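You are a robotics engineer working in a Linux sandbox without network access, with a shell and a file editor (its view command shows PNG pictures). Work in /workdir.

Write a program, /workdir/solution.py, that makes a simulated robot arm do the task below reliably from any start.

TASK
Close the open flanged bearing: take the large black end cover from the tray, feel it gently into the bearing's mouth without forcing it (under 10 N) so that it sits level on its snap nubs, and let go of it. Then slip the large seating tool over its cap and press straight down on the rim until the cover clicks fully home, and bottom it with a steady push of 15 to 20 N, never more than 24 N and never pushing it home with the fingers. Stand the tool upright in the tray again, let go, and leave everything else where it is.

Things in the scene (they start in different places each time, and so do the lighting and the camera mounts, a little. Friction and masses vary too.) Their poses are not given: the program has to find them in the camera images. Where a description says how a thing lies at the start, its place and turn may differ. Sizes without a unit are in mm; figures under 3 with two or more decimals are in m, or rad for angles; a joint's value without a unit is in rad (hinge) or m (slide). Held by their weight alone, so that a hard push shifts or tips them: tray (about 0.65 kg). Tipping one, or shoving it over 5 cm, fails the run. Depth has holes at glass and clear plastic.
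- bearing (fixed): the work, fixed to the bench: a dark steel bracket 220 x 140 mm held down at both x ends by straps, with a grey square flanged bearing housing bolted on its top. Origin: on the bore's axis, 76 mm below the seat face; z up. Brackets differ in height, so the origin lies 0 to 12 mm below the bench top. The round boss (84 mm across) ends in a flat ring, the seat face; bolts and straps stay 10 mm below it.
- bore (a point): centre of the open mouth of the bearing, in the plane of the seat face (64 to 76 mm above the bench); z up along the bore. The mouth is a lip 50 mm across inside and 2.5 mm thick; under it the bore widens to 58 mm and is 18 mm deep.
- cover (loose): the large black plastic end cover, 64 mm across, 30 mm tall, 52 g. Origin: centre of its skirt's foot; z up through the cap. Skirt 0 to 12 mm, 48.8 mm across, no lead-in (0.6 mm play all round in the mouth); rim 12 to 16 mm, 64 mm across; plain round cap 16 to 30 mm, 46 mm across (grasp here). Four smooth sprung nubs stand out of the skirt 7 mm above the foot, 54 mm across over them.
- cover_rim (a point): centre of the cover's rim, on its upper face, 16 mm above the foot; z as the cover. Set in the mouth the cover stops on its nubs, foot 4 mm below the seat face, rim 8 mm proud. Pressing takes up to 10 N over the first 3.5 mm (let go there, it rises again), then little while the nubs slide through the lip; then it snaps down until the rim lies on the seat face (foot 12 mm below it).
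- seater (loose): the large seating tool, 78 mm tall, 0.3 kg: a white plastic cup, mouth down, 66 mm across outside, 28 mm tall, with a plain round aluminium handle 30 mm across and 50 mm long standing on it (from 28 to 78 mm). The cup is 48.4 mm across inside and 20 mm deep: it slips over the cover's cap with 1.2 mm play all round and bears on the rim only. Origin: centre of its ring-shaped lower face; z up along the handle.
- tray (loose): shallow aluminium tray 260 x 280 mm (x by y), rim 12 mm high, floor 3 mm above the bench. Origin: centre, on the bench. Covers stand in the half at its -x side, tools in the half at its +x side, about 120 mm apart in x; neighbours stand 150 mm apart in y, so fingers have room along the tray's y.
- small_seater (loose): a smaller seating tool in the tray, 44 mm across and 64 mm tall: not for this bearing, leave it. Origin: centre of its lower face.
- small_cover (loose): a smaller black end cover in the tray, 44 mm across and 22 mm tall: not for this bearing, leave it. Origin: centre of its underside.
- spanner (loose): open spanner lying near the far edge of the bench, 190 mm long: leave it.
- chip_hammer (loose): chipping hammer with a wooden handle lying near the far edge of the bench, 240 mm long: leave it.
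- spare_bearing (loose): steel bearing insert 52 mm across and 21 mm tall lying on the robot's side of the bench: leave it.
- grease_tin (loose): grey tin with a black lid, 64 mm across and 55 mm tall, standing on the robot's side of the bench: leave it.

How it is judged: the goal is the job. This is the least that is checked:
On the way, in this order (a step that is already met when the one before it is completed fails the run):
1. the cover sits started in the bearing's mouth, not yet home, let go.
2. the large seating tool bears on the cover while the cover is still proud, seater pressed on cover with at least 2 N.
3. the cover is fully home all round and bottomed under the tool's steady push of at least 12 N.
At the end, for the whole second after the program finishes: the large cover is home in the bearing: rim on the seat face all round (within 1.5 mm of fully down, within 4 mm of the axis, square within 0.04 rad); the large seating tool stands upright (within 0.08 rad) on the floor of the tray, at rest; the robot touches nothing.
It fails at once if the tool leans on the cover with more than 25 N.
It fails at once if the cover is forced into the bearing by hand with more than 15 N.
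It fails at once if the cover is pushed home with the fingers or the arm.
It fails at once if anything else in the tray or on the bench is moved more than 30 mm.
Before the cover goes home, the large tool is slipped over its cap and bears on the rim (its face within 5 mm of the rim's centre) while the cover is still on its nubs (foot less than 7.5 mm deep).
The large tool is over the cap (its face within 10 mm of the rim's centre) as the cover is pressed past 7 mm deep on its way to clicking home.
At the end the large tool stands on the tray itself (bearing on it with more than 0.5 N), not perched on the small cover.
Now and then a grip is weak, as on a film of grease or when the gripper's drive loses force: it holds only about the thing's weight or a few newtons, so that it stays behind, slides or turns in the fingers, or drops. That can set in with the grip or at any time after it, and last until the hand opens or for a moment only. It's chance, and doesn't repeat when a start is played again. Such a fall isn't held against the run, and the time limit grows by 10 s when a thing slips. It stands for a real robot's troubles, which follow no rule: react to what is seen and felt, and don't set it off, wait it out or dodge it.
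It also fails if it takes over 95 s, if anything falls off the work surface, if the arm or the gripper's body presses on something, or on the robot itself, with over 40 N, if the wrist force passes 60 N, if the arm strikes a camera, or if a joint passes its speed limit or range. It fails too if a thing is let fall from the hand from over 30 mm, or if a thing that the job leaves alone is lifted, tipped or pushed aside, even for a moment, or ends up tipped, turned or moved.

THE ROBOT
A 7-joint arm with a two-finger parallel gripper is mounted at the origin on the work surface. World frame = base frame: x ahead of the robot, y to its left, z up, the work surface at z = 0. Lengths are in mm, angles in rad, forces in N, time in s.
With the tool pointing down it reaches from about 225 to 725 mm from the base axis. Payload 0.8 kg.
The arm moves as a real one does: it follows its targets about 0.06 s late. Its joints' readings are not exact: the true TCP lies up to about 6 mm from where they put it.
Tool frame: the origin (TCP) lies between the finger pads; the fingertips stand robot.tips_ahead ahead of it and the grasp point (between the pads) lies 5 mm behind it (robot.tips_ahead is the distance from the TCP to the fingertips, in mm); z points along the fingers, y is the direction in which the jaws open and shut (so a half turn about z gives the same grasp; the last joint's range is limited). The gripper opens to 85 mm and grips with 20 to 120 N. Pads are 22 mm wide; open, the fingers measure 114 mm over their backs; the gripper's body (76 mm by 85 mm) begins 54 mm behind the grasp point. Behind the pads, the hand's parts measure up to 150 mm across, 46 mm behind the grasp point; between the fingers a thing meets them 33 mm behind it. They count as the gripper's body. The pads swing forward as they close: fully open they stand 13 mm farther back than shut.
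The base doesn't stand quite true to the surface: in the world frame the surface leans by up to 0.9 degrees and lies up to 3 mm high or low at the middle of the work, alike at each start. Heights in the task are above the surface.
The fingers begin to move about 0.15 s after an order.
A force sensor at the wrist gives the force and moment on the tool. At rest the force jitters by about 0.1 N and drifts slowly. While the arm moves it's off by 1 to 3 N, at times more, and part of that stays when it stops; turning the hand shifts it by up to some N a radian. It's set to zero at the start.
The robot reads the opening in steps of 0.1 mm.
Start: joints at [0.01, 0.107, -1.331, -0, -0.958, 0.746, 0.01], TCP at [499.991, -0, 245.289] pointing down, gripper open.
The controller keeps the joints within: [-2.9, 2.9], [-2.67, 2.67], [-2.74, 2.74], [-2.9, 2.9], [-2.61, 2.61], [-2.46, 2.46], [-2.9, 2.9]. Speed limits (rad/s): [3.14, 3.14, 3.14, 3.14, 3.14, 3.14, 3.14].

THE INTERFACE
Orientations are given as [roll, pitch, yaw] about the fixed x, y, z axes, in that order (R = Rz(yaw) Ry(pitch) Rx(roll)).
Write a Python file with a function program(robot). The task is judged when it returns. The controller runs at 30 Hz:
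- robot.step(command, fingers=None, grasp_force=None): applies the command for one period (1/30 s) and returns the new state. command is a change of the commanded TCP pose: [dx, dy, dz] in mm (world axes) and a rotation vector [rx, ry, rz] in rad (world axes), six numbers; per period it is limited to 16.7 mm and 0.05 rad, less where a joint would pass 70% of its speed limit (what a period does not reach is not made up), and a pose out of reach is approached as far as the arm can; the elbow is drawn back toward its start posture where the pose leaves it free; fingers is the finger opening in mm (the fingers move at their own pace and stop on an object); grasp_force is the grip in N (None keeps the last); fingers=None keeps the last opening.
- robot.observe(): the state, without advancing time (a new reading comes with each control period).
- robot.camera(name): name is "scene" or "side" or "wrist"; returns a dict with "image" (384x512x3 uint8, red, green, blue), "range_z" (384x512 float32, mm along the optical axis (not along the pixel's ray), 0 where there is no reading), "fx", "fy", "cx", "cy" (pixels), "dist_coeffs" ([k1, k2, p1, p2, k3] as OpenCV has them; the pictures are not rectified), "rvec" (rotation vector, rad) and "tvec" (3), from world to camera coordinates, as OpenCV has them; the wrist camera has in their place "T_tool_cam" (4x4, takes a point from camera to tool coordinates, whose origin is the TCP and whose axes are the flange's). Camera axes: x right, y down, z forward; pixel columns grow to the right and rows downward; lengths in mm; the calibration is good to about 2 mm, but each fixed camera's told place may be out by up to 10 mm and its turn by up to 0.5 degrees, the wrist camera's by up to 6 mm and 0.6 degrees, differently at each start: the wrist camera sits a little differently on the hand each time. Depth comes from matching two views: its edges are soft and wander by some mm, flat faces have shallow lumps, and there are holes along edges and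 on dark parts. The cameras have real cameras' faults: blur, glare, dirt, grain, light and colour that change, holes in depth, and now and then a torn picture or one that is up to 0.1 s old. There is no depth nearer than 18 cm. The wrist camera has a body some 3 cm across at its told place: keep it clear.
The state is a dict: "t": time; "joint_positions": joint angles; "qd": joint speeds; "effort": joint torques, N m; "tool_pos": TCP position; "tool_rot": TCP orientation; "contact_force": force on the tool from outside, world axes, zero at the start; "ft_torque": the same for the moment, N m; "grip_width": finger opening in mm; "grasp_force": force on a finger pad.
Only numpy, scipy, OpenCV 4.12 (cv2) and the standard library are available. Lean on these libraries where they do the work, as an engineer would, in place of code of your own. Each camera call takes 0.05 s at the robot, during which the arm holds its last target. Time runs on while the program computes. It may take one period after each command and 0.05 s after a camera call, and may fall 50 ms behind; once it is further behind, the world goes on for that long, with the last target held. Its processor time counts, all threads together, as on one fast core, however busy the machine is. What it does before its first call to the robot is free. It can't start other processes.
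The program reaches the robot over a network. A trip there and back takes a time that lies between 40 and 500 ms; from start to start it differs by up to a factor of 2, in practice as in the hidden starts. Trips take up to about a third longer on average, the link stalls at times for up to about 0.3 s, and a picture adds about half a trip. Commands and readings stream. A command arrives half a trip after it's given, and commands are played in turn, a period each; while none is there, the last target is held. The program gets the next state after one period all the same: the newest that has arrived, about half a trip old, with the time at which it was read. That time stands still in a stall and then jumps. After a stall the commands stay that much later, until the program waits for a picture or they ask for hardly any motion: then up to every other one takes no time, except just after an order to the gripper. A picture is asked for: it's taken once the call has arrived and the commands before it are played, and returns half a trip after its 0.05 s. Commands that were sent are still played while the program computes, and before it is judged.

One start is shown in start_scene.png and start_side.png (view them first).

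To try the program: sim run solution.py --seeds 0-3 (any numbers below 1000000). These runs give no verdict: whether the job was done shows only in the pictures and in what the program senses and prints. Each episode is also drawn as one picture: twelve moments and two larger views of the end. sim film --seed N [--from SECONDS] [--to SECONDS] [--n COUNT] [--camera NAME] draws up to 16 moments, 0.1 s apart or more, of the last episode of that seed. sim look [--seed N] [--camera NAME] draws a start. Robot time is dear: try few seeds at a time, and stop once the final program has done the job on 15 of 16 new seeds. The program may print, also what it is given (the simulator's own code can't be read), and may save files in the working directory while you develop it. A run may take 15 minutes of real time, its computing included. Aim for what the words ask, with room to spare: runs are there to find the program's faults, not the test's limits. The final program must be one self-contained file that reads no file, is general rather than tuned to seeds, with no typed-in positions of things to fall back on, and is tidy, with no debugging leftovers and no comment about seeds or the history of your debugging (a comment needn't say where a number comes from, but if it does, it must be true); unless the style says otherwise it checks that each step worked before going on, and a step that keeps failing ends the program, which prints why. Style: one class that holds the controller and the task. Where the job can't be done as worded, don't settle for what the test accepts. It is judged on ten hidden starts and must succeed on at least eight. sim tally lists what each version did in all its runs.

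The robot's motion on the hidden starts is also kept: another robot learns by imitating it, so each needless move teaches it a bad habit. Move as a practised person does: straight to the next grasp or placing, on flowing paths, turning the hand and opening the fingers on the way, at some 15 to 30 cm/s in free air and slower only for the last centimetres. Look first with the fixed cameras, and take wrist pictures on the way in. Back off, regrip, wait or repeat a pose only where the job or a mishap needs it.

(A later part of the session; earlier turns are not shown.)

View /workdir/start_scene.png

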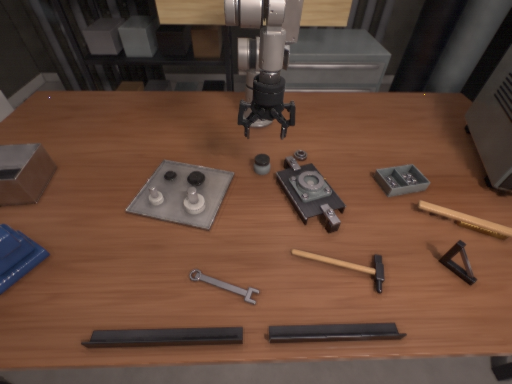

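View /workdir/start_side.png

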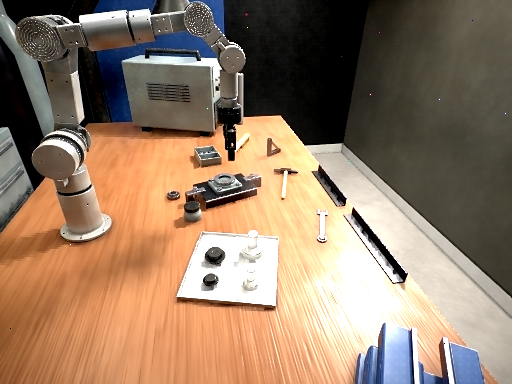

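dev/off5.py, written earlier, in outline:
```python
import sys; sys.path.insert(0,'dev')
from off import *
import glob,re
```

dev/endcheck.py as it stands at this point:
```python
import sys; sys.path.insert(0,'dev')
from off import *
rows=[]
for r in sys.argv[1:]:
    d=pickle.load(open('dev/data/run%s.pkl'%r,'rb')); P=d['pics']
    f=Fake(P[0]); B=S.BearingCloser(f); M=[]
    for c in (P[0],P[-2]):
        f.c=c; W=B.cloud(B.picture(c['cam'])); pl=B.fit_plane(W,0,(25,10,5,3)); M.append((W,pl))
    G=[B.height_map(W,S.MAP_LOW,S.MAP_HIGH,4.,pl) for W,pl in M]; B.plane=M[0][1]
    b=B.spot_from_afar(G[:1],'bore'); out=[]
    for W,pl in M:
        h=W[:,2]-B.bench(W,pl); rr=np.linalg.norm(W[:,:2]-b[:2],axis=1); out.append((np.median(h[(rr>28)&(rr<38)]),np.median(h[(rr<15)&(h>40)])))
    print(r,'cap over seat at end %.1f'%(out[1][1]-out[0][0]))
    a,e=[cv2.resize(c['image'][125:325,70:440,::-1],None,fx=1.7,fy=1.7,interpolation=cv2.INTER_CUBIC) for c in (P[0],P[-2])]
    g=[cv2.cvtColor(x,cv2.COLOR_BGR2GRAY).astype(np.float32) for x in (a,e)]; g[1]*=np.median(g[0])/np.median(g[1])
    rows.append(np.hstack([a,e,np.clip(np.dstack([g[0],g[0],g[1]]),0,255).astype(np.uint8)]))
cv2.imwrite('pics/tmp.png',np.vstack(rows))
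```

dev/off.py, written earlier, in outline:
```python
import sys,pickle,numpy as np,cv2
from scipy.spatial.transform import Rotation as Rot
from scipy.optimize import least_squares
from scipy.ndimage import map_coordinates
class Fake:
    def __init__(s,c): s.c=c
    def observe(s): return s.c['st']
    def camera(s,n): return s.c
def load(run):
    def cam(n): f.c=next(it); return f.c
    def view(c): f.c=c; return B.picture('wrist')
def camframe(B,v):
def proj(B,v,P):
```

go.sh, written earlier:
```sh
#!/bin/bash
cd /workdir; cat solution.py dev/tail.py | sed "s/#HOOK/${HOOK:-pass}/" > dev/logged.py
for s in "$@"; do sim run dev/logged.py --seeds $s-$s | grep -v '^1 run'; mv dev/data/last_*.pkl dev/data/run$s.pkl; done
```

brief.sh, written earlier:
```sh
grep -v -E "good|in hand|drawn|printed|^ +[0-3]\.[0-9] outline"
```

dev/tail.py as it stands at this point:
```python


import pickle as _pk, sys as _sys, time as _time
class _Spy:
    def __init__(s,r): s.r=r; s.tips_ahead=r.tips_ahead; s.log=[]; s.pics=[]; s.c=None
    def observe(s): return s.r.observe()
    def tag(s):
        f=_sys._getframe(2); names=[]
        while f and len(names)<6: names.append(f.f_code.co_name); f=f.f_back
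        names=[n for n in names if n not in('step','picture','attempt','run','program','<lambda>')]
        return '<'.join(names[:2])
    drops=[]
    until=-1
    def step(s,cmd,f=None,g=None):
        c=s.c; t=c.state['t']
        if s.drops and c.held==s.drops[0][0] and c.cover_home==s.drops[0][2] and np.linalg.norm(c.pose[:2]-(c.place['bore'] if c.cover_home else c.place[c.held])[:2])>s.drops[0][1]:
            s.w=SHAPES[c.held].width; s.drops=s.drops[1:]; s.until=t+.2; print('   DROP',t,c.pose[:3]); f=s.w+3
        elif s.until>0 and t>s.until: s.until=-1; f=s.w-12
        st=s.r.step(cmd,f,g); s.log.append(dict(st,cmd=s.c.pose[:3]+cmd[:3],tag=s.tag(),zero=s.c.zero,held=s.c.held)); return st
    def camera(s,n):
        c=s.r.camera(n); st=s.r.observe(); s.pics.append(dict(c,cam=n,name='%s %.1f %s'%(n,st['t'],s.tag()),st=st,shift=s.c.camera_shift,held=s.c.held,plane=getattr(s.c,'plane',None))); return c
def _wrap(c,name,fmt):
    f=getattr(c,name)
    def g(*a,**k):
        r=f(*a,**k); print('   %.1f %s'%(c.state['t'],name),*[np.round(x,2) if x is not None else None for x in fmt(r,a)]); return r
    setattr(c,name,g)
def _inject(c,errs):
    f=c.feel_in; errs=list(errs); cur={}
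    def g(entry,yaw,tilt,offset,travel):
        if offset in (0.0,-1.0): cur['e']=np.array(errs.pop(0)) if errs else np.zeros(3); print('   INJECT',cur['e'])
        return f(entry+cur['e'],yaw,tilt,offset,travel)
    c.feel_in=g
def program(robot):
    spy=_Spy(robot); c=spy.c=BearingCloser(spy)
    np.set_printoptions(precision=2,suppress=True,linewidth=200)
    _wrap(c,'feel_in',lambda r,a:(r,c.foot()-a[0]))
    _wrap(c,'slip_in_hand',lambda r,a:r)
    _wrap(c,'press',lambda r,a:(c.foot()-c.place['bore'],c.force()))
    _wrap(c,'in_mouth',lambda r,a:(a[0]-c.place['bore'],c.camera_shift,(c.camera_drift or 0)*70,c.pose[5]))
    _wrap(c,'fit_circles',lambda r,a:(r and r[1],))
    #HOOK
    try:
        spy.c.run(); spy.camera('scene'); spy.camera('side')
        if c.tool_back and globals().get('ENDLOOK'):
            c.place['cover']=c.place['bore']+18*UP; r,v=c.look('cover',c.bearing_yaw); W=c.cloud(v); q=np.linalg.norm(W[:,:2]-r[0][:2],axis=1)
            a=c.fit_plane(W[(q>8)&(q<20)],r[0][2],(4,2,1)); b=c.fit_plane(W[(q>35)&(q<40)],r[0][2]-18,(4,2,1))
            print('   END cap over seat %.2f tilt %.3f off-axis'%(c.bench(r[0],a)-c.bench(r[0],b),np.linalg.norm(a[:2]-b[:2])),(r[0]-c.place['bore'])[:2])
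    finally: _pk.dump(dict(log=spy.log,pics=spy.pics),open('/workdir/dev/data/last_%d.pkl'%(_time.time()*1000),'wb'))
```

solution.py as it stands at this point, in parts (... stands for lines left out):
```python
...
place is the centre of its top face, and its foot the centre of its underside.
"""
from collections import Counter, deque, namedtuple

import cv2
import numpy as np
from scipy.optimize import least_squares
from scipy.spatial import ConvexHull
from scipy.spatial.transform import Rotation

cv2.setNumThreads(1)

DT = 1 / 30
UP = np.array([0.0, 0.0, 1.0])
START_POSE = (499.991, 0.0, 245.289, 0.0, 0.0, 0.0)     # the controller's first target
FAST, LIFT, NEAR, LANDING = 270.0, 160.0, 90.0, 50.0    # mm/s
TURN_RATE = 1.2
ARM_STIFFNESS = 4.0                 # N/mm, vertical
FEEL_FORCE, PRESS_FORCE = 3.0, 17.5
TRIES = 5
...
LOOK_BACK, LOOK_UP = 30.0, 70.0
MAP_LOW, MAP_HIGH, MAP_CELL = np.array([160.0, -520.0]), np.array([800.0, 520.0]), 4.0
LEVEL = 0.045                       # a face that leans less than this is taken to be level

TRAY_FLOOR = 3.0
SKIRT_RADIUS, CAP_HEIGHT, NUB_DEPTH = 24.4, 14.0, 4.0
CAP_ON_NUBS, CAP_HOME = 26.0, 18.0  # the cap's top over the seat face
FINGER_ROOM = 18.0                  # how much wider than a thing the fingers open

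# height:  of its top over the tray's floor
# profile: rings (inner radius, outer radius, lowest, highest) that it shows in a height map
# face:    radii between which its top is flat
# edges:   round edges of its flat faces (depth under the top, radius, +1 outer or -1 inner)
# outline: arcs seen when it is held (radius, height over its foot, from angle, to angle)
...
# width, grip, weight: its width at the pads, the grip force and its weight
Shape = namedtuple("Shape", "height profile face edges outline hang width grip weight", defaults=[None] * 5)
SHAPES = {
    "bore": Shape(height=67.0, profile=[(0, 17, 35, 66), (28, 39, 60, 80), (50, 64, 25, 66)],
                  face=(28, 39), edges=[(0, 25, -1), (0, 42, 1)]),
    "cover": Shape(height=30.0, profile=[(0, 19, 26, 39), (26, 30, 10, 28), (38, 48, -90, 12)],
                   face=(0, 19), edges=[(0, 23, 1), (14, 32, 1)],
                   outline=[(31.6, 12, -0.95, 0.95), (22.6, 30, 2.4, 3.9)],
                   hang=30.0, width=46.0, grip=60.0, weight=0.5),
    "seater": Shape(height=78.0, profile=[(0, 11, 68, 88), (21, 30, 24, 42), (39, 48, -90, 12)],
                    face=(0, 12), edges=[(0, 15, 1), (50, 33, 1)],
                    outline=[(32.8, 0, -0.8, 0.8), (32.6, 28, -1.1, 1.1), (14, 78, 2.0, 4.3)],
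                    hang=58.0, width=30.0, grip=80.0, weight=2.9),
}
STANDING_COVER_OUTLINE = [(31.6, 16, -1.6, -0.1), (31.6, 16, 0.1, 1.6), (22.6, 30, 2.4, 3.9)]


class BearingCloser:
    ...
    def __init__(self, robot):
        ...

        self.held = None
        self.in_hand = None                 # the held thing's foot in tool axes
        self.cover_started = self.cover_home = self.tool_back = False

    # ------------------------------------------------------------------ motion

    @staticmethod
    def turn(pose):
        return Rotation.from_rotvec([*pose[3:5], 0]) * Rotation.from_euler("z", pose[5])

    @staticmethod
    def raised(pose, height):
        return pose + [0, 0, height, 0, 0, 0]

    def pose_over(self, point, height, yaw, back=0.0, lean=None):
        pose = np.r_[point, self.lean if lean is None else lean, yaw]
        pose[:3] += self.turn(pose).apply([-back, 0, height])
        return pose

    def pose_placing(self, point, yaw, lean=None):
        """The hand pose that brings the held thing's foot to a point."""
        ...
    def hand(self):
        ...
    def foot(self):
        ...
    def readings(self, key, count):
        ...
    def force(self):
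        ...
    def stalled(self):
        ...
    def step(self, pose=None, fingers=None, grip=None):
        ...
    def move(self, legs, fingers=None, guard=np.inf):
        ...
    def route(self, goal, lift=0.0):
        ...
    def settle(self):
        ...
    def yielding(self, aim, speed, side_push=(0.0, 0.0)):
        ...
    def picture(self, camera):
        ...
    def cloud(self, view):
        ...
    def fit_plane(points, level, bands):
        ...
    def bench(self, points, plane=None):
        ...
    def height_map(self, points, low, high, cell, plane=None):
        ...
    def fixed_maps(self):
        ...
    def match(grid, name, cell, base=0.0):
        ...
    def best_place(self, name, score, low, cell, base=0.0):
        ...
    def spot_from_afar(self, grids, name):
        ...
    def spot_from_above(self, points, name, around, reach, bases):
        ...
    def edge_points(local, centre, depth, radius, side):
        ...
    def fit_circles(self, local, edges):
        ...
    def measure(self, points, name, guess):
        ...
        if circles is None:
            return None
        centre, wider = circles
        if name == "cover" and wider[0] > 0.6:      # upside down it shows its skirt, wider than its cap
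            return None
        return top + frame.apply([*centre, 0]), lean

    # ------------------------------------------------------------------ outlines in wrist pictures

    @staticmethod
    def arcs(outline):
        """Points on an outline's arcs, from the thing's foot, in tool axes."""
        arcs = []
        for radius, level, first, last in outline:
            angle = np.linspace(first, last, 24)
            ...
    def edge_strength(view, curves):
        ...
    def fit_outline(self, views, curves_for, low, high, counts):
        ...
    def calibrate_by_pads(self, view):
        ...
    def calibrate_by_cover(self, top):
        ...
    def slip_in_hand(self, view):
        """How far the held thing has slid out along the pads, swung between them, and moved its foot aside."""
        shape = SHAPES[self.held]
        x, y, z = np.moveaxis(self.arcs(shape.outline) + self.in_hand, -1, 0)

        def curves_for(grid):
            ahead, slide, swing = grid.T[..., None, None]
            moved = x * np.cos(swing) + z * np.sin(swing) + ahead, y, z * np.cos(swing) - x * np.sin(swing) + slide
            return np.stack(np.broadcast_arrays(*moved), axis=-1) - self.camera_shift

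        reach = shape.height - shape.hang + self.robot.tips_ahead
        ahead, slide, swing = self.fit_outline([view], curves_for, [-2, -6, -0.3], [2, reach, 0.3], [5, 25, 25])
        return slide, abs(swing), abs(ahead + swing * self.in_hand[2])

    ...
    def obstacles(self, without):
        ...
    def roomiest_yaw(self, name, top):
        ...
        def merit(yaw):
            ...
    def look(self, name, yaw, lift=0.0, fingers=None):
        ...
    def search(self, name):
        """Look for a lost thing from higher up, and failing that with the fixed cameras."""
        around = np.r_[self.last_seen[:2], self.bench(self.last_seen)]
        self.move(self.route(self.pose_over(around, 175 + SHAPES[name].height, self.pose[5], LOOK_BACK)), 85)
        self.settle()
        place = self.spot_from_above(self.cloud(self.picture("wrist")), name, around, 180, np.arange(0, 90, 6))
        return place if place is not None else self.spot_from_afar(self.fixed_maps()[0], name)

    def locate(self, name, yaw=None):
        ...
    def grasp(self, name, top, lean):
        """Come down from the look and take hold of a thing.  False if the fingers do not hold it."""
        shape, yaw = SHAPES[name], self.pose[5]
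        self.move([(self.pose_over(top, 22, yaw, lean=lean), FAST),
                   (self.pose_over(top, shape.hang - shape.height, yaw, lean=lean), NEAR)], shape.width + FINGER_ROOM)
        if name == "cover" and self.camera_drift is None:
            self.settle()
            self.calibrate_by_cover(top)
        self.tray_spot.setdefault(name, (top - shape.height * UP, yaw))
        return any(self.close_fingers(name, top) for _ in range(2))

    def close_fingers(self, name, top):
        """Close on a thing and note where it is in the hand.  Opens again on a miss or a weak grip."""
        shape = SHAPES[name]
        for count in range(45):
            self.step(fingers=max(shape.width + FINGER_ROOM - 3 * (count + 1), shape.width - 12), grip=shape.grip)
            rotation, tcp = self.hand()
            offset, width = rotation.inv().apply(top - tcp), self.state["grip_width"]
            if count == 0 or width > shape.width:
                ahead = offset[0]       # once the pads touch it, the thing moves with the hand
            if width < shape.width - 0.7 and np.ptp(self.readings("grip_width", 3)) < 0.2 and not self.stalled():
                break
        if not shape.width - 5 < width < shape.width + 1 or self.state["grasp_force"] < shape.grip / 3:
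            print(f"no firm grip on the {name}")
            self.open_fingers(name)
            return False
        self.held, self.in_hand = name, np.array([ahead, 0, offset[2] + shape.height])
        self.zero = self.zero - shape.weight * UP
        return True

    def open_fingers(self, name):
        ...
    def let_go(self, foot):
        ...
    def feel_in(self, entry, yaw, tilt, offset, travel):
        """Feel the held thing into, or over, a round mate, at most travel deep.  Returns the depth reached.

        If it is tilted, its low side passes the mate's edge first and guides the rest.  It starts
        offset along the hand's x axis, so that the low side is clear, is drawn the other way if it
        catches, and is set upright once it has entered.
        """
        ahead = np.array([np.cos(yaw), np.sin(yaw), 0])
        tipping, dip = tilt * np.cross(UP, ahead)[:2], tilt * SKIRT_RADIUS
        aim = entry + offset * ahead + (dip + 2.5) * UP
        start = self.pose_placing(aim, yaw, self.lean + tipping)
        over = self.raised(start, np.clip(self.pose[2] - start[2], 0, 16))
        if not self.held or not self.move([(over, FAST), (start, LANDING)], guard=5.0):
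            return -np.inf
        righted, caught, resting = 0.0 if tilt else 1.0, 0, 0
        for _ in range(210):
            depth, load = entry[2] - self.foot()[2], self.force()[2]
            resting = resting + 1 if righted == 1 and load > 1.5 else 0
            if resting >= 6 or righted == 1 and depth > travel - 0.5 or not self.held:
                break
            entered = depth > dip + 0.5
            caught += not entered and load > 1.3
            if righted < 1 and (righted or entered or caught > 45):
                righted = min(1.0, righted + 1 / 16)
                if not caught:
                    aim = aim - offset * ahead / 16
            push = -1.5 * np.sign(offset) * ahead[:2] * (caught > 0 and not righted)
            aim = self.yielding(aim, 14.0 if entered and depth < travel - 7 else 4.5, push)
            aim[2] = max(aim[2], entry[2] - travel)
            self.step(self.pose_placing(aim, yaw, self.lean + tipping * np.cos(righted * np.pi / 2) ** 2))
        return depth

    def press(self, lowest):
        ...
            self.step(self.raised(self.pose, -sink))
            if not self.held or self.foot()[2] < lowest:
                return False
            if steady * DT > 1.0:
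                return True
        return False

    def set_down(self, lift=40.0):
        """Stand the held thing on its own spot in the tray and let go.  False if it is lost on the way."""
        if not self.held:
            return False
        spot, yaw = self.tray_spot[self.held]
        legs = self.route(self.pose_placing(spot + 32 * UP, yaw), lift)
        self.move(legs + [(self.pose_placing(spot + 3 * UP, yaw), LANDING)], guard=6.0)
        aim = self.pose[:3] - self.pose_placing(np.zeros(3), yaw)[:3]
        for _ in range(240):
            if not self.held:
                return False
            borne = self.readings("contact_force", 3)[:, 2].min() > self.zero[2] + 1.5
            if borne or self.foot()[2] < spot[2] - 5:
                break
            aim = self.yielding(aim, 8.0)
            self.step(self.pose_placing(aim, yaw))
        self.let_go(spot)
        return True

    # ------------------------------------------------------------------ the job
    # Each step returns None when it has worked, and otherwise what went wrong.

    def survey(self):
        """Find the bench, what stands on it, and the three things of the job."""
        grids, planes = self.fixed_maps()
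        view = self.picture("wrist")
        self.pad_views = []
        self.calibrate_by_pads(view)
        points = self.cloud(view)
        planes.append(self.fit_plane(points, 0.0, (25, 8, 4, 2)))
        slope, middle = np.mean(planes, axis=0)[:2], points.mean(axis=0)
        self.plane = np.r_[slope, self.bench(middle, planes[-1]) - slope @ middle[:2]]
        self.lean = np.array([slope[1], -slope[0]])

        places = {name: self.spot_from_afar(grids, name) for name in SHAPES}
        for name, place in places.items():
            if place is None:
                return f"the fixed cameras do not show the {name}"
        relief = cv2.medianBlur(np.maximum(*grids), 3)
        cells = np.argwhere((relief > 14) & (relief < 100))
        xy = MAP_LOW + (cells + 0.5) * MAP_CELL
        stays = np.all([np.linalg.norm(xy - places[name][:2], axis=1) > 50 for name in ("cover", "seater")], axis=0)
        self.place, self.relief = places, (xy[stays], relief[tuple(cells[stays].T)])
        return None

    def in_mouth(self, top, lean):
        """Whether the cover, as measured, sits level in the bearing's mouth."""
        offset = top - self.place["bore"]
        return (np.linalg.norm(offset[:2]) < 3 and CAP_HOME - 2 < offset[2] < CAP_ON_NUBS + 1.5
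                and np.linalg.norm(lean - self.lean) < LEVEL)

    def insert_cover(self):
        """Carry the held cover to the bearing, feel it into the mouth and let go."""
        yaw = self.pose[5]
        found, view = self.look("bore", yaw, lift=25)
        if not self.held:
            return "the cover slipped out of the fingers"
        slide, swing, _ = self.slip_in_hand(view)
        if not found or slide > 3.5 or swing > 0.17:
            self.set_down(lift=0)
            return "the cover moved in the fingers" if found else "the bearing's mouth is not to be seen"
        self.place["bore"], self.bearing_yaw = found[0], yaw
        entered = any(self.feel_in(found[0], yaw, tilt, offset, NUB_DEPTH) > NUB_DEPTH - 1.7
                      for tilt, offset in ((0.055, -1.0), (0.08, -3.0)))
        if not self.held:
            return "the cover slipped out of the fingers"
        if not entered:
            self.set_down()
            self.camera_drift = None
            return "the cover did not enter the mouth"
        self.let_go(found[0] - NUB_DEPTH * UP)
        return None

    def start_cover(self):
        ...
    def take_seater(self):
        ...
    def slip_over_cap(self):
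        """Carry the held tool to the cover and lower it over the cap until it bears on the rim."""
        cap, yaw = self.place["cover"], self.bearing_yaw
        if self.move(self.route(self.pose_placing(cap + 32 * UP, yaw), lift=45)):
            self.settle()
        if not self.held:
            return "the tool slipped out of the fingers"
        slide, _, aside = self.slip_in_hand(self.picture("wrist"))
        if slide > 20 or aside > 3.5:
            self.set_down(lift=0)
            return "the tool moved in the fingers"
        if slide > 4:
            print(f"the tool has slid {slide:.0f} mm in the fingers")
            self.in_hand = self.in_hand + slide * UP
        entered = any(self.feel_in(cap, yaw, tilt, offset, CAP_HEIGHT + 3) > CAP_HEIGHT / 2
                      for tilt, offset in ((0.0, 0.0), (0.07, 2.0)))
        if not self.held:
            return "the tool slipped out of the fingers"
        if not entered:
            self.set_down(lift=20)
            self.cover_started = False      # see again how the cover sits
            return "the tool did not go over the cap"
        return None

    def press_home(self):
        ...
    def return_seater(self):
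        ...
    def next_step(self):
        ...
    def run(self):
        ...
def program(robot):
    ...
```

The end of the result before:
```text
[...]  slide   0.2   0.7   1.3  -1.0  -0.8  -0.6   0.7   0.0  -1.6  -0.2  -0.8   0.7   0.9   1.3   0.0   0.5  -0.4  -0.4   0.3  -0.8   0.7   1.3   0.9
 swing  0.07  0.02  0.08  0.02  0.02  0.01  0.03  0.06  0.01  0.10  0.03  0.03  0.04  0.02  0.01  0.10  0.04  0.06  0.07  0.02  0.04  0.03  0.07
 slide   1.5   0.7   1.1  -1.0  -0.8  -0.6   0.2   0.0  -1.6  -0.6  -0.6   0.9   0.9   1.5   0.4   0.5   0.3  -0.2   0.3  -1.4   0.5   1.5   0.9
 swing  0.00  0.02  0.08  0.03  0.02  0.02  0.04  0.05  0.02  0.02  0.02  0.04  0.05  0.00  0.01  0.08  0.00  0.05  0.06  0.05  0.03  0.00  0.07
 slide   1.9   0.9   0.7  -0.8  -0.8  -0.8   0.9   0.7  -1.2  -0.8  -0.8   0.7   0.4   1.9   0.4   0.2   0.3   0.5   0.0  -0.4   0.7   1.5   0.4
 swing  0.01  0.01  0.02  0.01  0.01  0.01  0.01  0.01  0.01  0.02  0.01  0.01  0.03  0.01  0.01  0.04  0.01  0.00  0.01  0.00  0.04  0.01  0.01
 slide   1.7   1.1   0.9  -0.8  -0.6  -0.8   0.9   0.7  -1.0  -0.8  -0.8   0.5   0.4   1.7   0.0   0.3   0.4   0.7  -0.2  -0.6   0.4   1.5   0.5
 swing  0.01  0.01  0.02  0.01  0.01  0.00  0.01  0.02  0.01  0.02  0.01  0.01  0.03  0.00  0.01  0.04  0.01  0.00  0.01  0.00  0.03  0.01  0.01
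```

```bash
cd /workdir; python3 - <<'EOF'
s=open('solution.py').read()
def rep(a,b,n=1):
    global s
    assert s.count(a)==n,(a,s.count(a)); s=s.replace(a,b)
rep("outline=[(31.6, 12, -0.95, 0.95), (22.6, 30, 2.4, 3.9)],","outline=[(31.6, 12, -0.95, 0.95), (22.9, 30, -1, 1), (22.6, 30, 2.4, 3.9)],")
rep("outline=[(32.8, 0, -0.8, 0.8), (32.6, 28, -1.1, 1.1), (14, 78, 2.0, 4.3)],","""outline=[(32.8, 0, -0.8, 0.8), (32.7, 28, -1.7, -1.1), (32.7, 28, -1.1, 1.1), (32.7, 28, 1.1, 1.7),
                             (14.2, 78, -1.2, 1.2), (14.2, 78, 2.0, 4.3)],""")
rep("[-2, -6, -0.3], [2, reach, 0.3], [5, 25, 25])","[-0.6, -4, -0.3], [0.6, reach, 0.3], [3, 25, 31])")
rep("        ahead, slide, swing = self.fit_outline([view], curves_for, [-0.6","        ahead, slide, swing = self.fit_outline([view], curves_for,\n                                               [-0.6")
rep("slide > 3.5 or swing > 0.17","slide > 3.0 or swing > 0.1")
rep("depth < travel - 7","depth < travel - 11")
rep("offset, CAP_HEIGHT + 3) >","offset, CAP_HEIGHT + 7) >")
rep('''            self.set_down(lift=20)
            self.cover_started = False      # see again how the cover sits
            return "the tool did not go over the cap"
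''','''            if self.set_down(lift=20):
                self.cover_started = False      # see again how the cover sits
            return "the tool did not go over the cap"
        if self.force()[2] > 1.0:               # the rim tells best how far down the tool hangs
            self.in_hand = self.in_hand + (self.foot()[2] - cap[2] + CAP_HEIGHT) * UP
''')
open('solution.py','w').write(s)
EOF
awk 'length>120' solution.py; cat > dev/off6.py <<'EOF'
import sys; sys.path.insert(0,'dev')
from off5 import *
import time
for name in V:
    out=[];t=time.process_time()
    for r,v,shift in V[name]:
        B.held=name;B.camera_shift=shift;B.in_hand=np.array([-.4 if name=='seater' else -.1,0,S.SHAPES[name].hang+.7]); out.append(B.slip_in_hand(v))
    print(name,(time.process_time()-t)/len(out)); print(np.array(out).T)
EOF
python3 dev/off6.py
```

```text
cover 0.1253014493478261
[[ 1.61  1.07  0.86 -0.61 -0.82 -0.61  0.86  0.68 -0.97 -0.61 -0.79  0.5   0.53  1.4   0.11  0.14  0.47  0.53 -0.07 -0.61  0.53  1.43  0.5 ]
 [ 0.01  0.01  0.02  0.01  0.01  0.    0.01  0.02  0.01  0.02  0.02  0.01  0.03  0.    0.    0.04  0.01  0.    0.01  0.    0.04  0.01  0.01]
 [ 1.21  0.92  0.59  0.42  0.75  0.    0.01  0.92  0.73  0.13  0.28  0.92  1.1   1.03  0.14  0.48  0.72  0.29  0.46  0.29  0.79  1.04  0.75]]
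seater 0.22805258173913046
[[-0.45  1.89 -0.45 -1.21  0.75 -0.83  1.51  1.51  1.19  0.75 -0.07  2.65 11.39  0.75  0.75  3.09  3.09  2.65 -1.21  0.37 -0.39 -1.59  3.16]
 [ 0.    0.01  0.    0.01  0.01  0.01  0.    0.    0.01  0.    0.    0.01  0.02  0.    0.01  0.    0.01  0.    0.    0.01  0.01  0.01  0.02]
 [ 0.    0.47  0.46  0.19  0.47  0.28  0.6   0.74  0.01  0.75  0.6   0.47  2.21  0.89  0.47  0.89  0.76  1.18  0.15  0.76  0.47  0.19  1.61]]
```

```bash
cd /workdir; sed -i 's/s.until=t+.2;/s.until=t+(.42 if c.cover_home else .2);/' dev/tail.py; HOOK="spy.drops=[('cover',100,False),('seater',130,False),('seater',-1,True)]" dev/go.sh 2 | bash dev/brief.sh; python3 dev/endcheck.py 2; python3 - <<'EOF'
import pickle,numpy as np
L=pickle.load(open('/workdir/dev/data/run2.pkl','rb'))['log']
for l in L[-130::4]: print(round(l['t'],2),l['tag'],l['tool_pos'].round(1),(l['contact_force']-l['zero']).round(1),round(l['grip_width'],1))
EOF
```

View /workdir/pics/tmp.png

```text
seed 2: ran (31.32 s, 0.88 s of it while the program computed)
  peaks (forces smoothed over 0.04 s; joint_speed as a share of its limit): {'wrist_N': 5.7, 'joint_speed': 0.21}
       2.4 in_mouth [-106.63 -465.59  -42.12] [ 4.   -2.24  0.  ] 0 -0.5
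       DROP 5.3 [443.75 -96.85 145.19]
    start_cover: the cover slipped out of the fingers; trying again
       8.5 in_mouth [ -77.47 -293.67  -44.05] [ 4.   -2.24  0.  ] -0.12 -0.5
       12.5 slip_in_hand 0.89 0.02 0.47
       15.7 feel_in 4.13 [-0.61 -0.06 -4.13]
       17.5 in_mouth [-0.66 -0.45 25.33] [ 4.   -2.24  0.  ] -0.12 -0.5
       DROP 23.2333 [ 496.59 -135.78  136.71]
    press_home: the tool slipped out of the fingers; trying again
    press_home: the tool is not to be seen upright anywhere; trying again
    press_home: the tool is not to be seen upright anywhere; trying again
    press_home: the tool is not to be seen upright anywhere; trying again
    stopped, as press_home failed 5 times: the tool is not to be seen upright anywhere
2 cap over seat at end 27.3
22.74 move<slip_over_cap [ 480.1 -271.7   88.7] [-0.  -1.8 -0.3] 28.2
22.88 move<slip_over_cap [ 483.7 -262.8  109.4] [-1.  -1.4  0. ] 28.2
23.0 move<slip_over_cap [ 486.9 -236.4  119.8] [-1.4 -1.9 -0.1] 28.2
23.14 move<slip_over_cap [ 490.3 -198.   126.9] [-0.4 -0.7  1. ] 28.2
23.27 move<slip_over_cap [ 494.3 -162.5  133.8] [ 0.1  0.1 -1.1] 28.2
23.4 move<slip_over_cap [ 498.2 -129.3  140.2] [ 0.2  1.5 -0.4] 28.2
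23.54 move<slip_over_cap [502.9 -92.  148.1] [-0.1  0.6  3.1] 32.9
23.68 move<slip_over_cap [506.  -56.7 154.3] [0.6 0.6 3.1] 33.0
23.8 move<slip_over_cap [509.4 -23.8 160.4] [ 0.6 -0.7  5. ] 20.9
23.93 move<slip_over_cap [513.1   9.2 168. ] [-1.  -2.   2.4] 18.0
24.07 move<search [516.   38.7 173.7] [0.2 0.4 2.7] 18.0
24.2 move<search [515.9  41.6 172.8] [ 0.1 -0.3  3.9] 18.0
24.34 move<search [514.2  37.7 174. ] [-0.1  0.2  2.4] 26.4
24.47 move<search [508.1  30.1 185.5] [ 0.8 -0.1  2.9] 45.0
24.6 move<search [499.1  14.2 215.2] [ 0.7 -0.2  3. ] 64.6
24.73 move<search [489.1  -1.4 244. ] [ 0.2 -1.5  2. ] 82.6
24.88 move<search [483.1 -10.1 259.6] [ 0.  -0.2  4.2] 85.0
25.0 settle<search [481.1 -11.  259.8] [0.1 0.6 2.7] 85.0
25.06 settle<search [481.  -10.7 259.7] [-0.4  0.1  2.6] 85.0
25.9 move<search [481.2 -10.3 259.7] [ 0.3 -0.4  0.4] 85.0
26.03 move<search [481.1 -10.2 259.6] [ 0.3 -0.2  0.5] 85.0
26.17 move<search [481.1 -10.3 259.7] [ 0.4 -0.4  0.3] 85.0
26.31 settle<search [481.1 -10.2 259.6] [ 0.1 -0.4  0.5] 85.0
26.37 settle<search [481.1 -10.2 259.6] [ 0.2 -0.3  0.3] 85.0
27.22 move<search [481.1 -10.2 259.6] [-0.1  0.   0. ] 85.0
27.34 move<search [481.1 -10.2 259.6] [-0.  -0.1  0.1] 85.0
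27.48 move<search [481.1 -10.2 259.6] [-0.1 -0.1  0.2] 85.0
27.62 move<search [481.1 -10.2 259.6] [-0.  -0.1  0.1] 85.0
27.75 settle<search [481.1 -10.2 259.7] [-0.   0.   0.1] 85.0
28.49 move<search [481.1 -10.2 259.7] [-0.2  0.1 -0.1] 85.0
28.62 move<search [481.1 -10.2 259.6] [ 0.   0.1 -0.2] 85.0
28.76 move<search [481.1 -10.3 259.6] [-0.   0.2 -0. ] 85.0
28.89 settle<search [481.1 -10.2 259.6] [ 0.1 -0.  -0.1] 85.0
```

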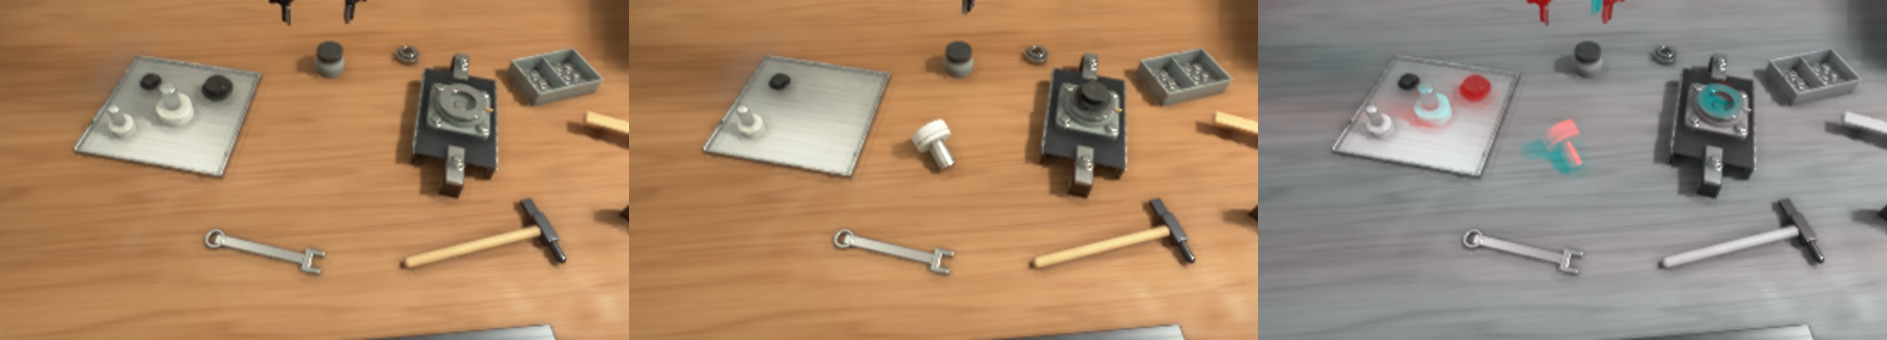

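```bash
cd /workdir; cp solution.py dev/before_standup.py; python3 - <<'EOF'
s=open('solution.py').read()
def rep(a,b,n=1):
    global s
    assert s.count(a)==n,(a,s.count(a)); s=s.replace(a,b)
rep("from scipy.spatial import ConvexHull","from scipy.spatial import ConvexHull, KDTree")
rep("FINGER_ROOM = 18.0 ","CUP_RADIUS = 33.0\nFINGER_ROOM = 18.0 ")
rep('''    # ------------------------------------------------------------------ outlines in wrist pictures
''','''    def unexplained(self, points):
        """The points, as high as a fallen tool, that belong to nothing known."""
        height = points[:, 2] - self.bench(points)
        points = points[(height > 14) & (height < 80)]
        return points[KDTree(self.obstacles("seater")[0]).query(points[:, :2])[0] > 8]

    def measure_fallen(self, points, around):
        """The foot of the tool lying on its side, and the heading and droop of its axis, or None."""
        points = self.unexplained(points[np.linalg.norm(points[:, :2] - around[:2], axis=1) < 80])
        if len(points) < 300:
            return None
        points = points[::len(points) // 250]

        def off_surface(x):
            local = Rotation.from_euler("ZY", x[3:]).inv().apply(points - x[:3])
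            along, radius = local[:, 0], np.hypot(local[:, 1], local[:, 2])
            cup = np.maximum(radius - CUP_RADIUS, abs(along - 14) - 14)
            hollow = np.maximum(radius - 24.2, along - 20)
            handle = np.maximum(radius - 15, abs(along - 53) - 25)
            return np.minimum(np.maximum(cup, -hollow), handle)

        x, y = np.median(points[:, :2], axis=0)
        starts = [(x - 25 * np.cos(heading), y - 25 * np.sin(heading), self.bench(around) + 40, heading, 0.35)
                  for heading in np.arange(8) * np.pi / 4]
        fit = min((least_squares(off_surface, start, loss="cauchy", x_scale=[40, 40, 40, 1, 1], max_nfev=30)
                   for start in starts), key=lambda fit: fit.cost)
        return fit.x if np.mean(abs(fit.fun) < 2) > 0.6 and -0.1 < fit.x[4] < 0.7 else None

    # ------------------------------------------------------------------ outlines in wrist pictures
''')
rep('''        return place if place is not None else self.spot_from_afar(self.fixed_maps()[0], name)
''','''        if place is None:
            grids, _ = self.fixed_maps()
            place = self.spot_from_afar(grids, name)
            if place is None and name == "seater":
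                place = self.stand_up(self.find_fallen(grids))
        return place

    def find_fallen(self, grids):
        """Go to see what has newly come to lie on the bench.  Returns the tool's pose once it lies still."""
        cells = np.indices(grids[0].shape).reshape(2, -1).T
        xy = MAP_LOW + (cells + 0.5) * MAP_CELL
        points = self.unexplained(np.c_[xy, self.bench(xy) + cv2.medianBlur(np.maximum(*grids), 3).ravel()])
        if len(points) < 40:
            return None
        around = points[KDTree(points[:, :2]).query_ball_point(points[:, :2], 40, return_length=True).argmax()]
        around[2] = self.bench(around)
        self.move(self.route(self.pose_over(around, 160, self.pose[5], LOOK_BACK)), SHAPES["seater"].width + FINGER_ROOM)
        before = None
        for _ in range(8):
            self.settle()
            lying = self.measure_fallen(self.cloud(self.picture("wrist")), around)
            if lying is not None and before is not None and np.linalg.norm(lying[:3] - before[:3]) < 1.5:
                return lying
            before = lying
        return None
''')
rep('''        self.tray_spot.setdefault(name, (top - shape.height * UP, yaw))
        return any(self.close_fingers(name, top) for _ in range(2))

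    def close_fingers(self, name, top):
        """Close on a thing and note where it is in the hand.  Opens again on a miss or a weak grip."""
''','''        foot = self.pose_over(top, -shape.height, yaw, lean=lean)[:3]
        self.tray_spot.setdefault(name, (foot, yaw))
        return any(self.close_fingers(name, foot) for _ in range(2))

    def close_fingers(self, name, foot):
        """Close on a thing and note where its foot is in the hand.  Opens again on a miss or a weak grip."""
''')
rep("rotation.inv().apply(top - tcp), self.state","rotation.inv().apply(foot - tcp), self.state")
rep("offset[2] + shape.height])","offset[2]])")
a=s.index('    def set_down('); b=s.index('    # ------------------------------------------------------------------ the job')
s=s[:a]+'''    def land(self, legs, spot, yaw, lean=None):
        """Follow legs, then lower the held thing until a spot bears it.  False if it is lost on the way."""
        self.move(legs + [(self.pose_placing(spot + 3 * UP, yaw, lean), LANDING)], guard=6.0)
        aim = self.pose[:3] - self.pose_placing(np.zeros(3), yaw, lean)[:3]
        for _ in range(240):
            borne = self.readings("contact_force", 3)[:, 2].min() > self.zero[2] + 1.5
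            if not self.held or borne or self.foot()[2] < spot[2] - 5:
                break
            aim = self.yielding(aim, 8.0)
            self.step(self.pose_placing(aim, yaw, lean))
        return self.held is not None

    def set_down(self, lift=40.0):
        """Stand the held thing on its own spot in the tray and let go.  False if it is lost on the way."""
        if not self.held:
            return False
        spot, yaw = self.tray_spot[self.held]
        landed = self.land(self.route(self.pose_placing(spot + 32 * UP, yaw), lift), spot, yaw)
        self.let_go(spot)
        return landed

    def stand_up(self, lying):
        """Put the fallen tool back on its spot in the tray.  Returns its place there, or None.

        The hand takes the handle leaning one way and lands the cup's edge leaning the other way.
        The tool is then so near upright that it rights itself when let go.
        """
        if lying is None:
            return None
        print("the tool lies on its side; standing it up")
        foot, (heading, droop) = lying[:3], lying[3:]
        frame = Rotation.from_euler("ZY", [heading, droop])
        handle, edge = foot + frame.apply([60, 0, 2]), foot + frame.apply([0, 0, -CUP_RADIUS])
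        outward = np.arctan2(handle[1], handle[0])
        yaw = outward + np.clip((heading - outward + np.pi) % (2 * np.pi) - np.pi, -2.6, 2.6)   # the last joint's range
        lean = self.lean + self.tipping(yaw, droop + 0.17)
        self.move([(self.pose_over(handle, 130, yaw, lean=lean), FAST)])
        self.settle()
        self.move([(self.pose_over(handle, 35, yaw, lean=lean), LIFT),
                   (self.pose_over(handle, 0, yaw, lean=lean), LANDING)], guard=6.0)
        self.place["seater"] = handle
        taken = any(self.close_fingers("seater", edge) for _ in range(2))
        lifted = self.move([(self.raised(self.pose, 15), LANDING), (self.raised(self.pose, 165), LIFT)])
        if not taken or not lifted:
            return None

        spot, _ = self.tray_spot["seater"]
        yaw = np.arctan2(spot[1], spot[0])
        lean, edge = self.lean + self.tipping(yaw, -0.97), spot + CUP_RADIUS * np.array([np.cos(yaw), np.sin(yaw), 0])
        if self.move([(self.pose_over(spot, 185, yaw), FAST), (self.pose_placing(edge + 80 * UP, yaw, lean), LIFT),
                      (self.pose_placing(edge + 20 * UP, yaw, lean), LIFT)]):
            self.settle()
        if not self.held or not self.land([], edge, yaw, lean):
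            return None
        self.let_go(spot)
        clear = self.pose_over(self.pose[:3], 60, yaw, lean=lean)
        self.move([(clear, LIFT), (self.raised(clear, 50), LIFT)])
        return self.place["seater"]

'''+s[b:]
rep('''    def pose_over(self''','''    @staticmethod
    def tipping(yaw, angle):
        """The lean that lowers the camera's side of the hand by an angle."""
        return angle * np.array([-np.sin(yaw), np.cos(yaw)])

    def pose_over(self''')
rep("tilt * np.cross(UP, ahead)[:2], tilt","self.tipping(yaw, tilt), tilt")
open('solution.py','w').write(s)
EOF
awk 'length>120' solution.py; cat > dev/off7.py <<'EOF'
import sys,time; sys.path.insert(0,'dev')
from off import *
d,B,view=load('run2')
P=[c for c in d['pics'] if 'search' in c['name']]
c=[c for c in P if c['cam']=='wrist'][-1]; W=B.cloud(view(c)); U=B.unexplained(W); print(len(U),np.median(U,0))
t=time.process_time(); x=B.measure_fallen(W,np.median(U,0)); print(x,time.process_time()-t)
G=[]
for c in d['pics'][-2:]:
    B.robot.c=c; Wf=B.cloud(B.picture(c['cam'])); G.append(B.height_map(Wf,S.MAP_LOW,S.MAP_HIGH,4.,B.fit_plane(Wf,0,(25,10,5,3))))
B.move=lambda legs,f:print('goal',legs[-1][0]) or sys.exit()
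u=B.unexplained
B.unexplained=lambda p:(print('new cells',len(u(p))),u(p))[1]
B.find_fallen(G)
EOF
python3 dev/off7.py
```

```text
        self.move(self.route(self.pose_over(around, 160, self.pose[5], LOOK_BACK)), SHAPES["seater"].width + FINGER_ROOM)
Traceback (most recent call last):
  File "/workdir/dev/off7.py", line 3, in <module>
    d,B,view=load('run2')
             ~~~~^^^^^^^^
  File "/workdir/dev/off.py", line 18, in load
    B.calibrate(view(d['pics'][3])); return d,B,view
    ^^^^^^^^^^^
AttributeError: 'BearingCloser' object has no attribute 'calibrate'
```

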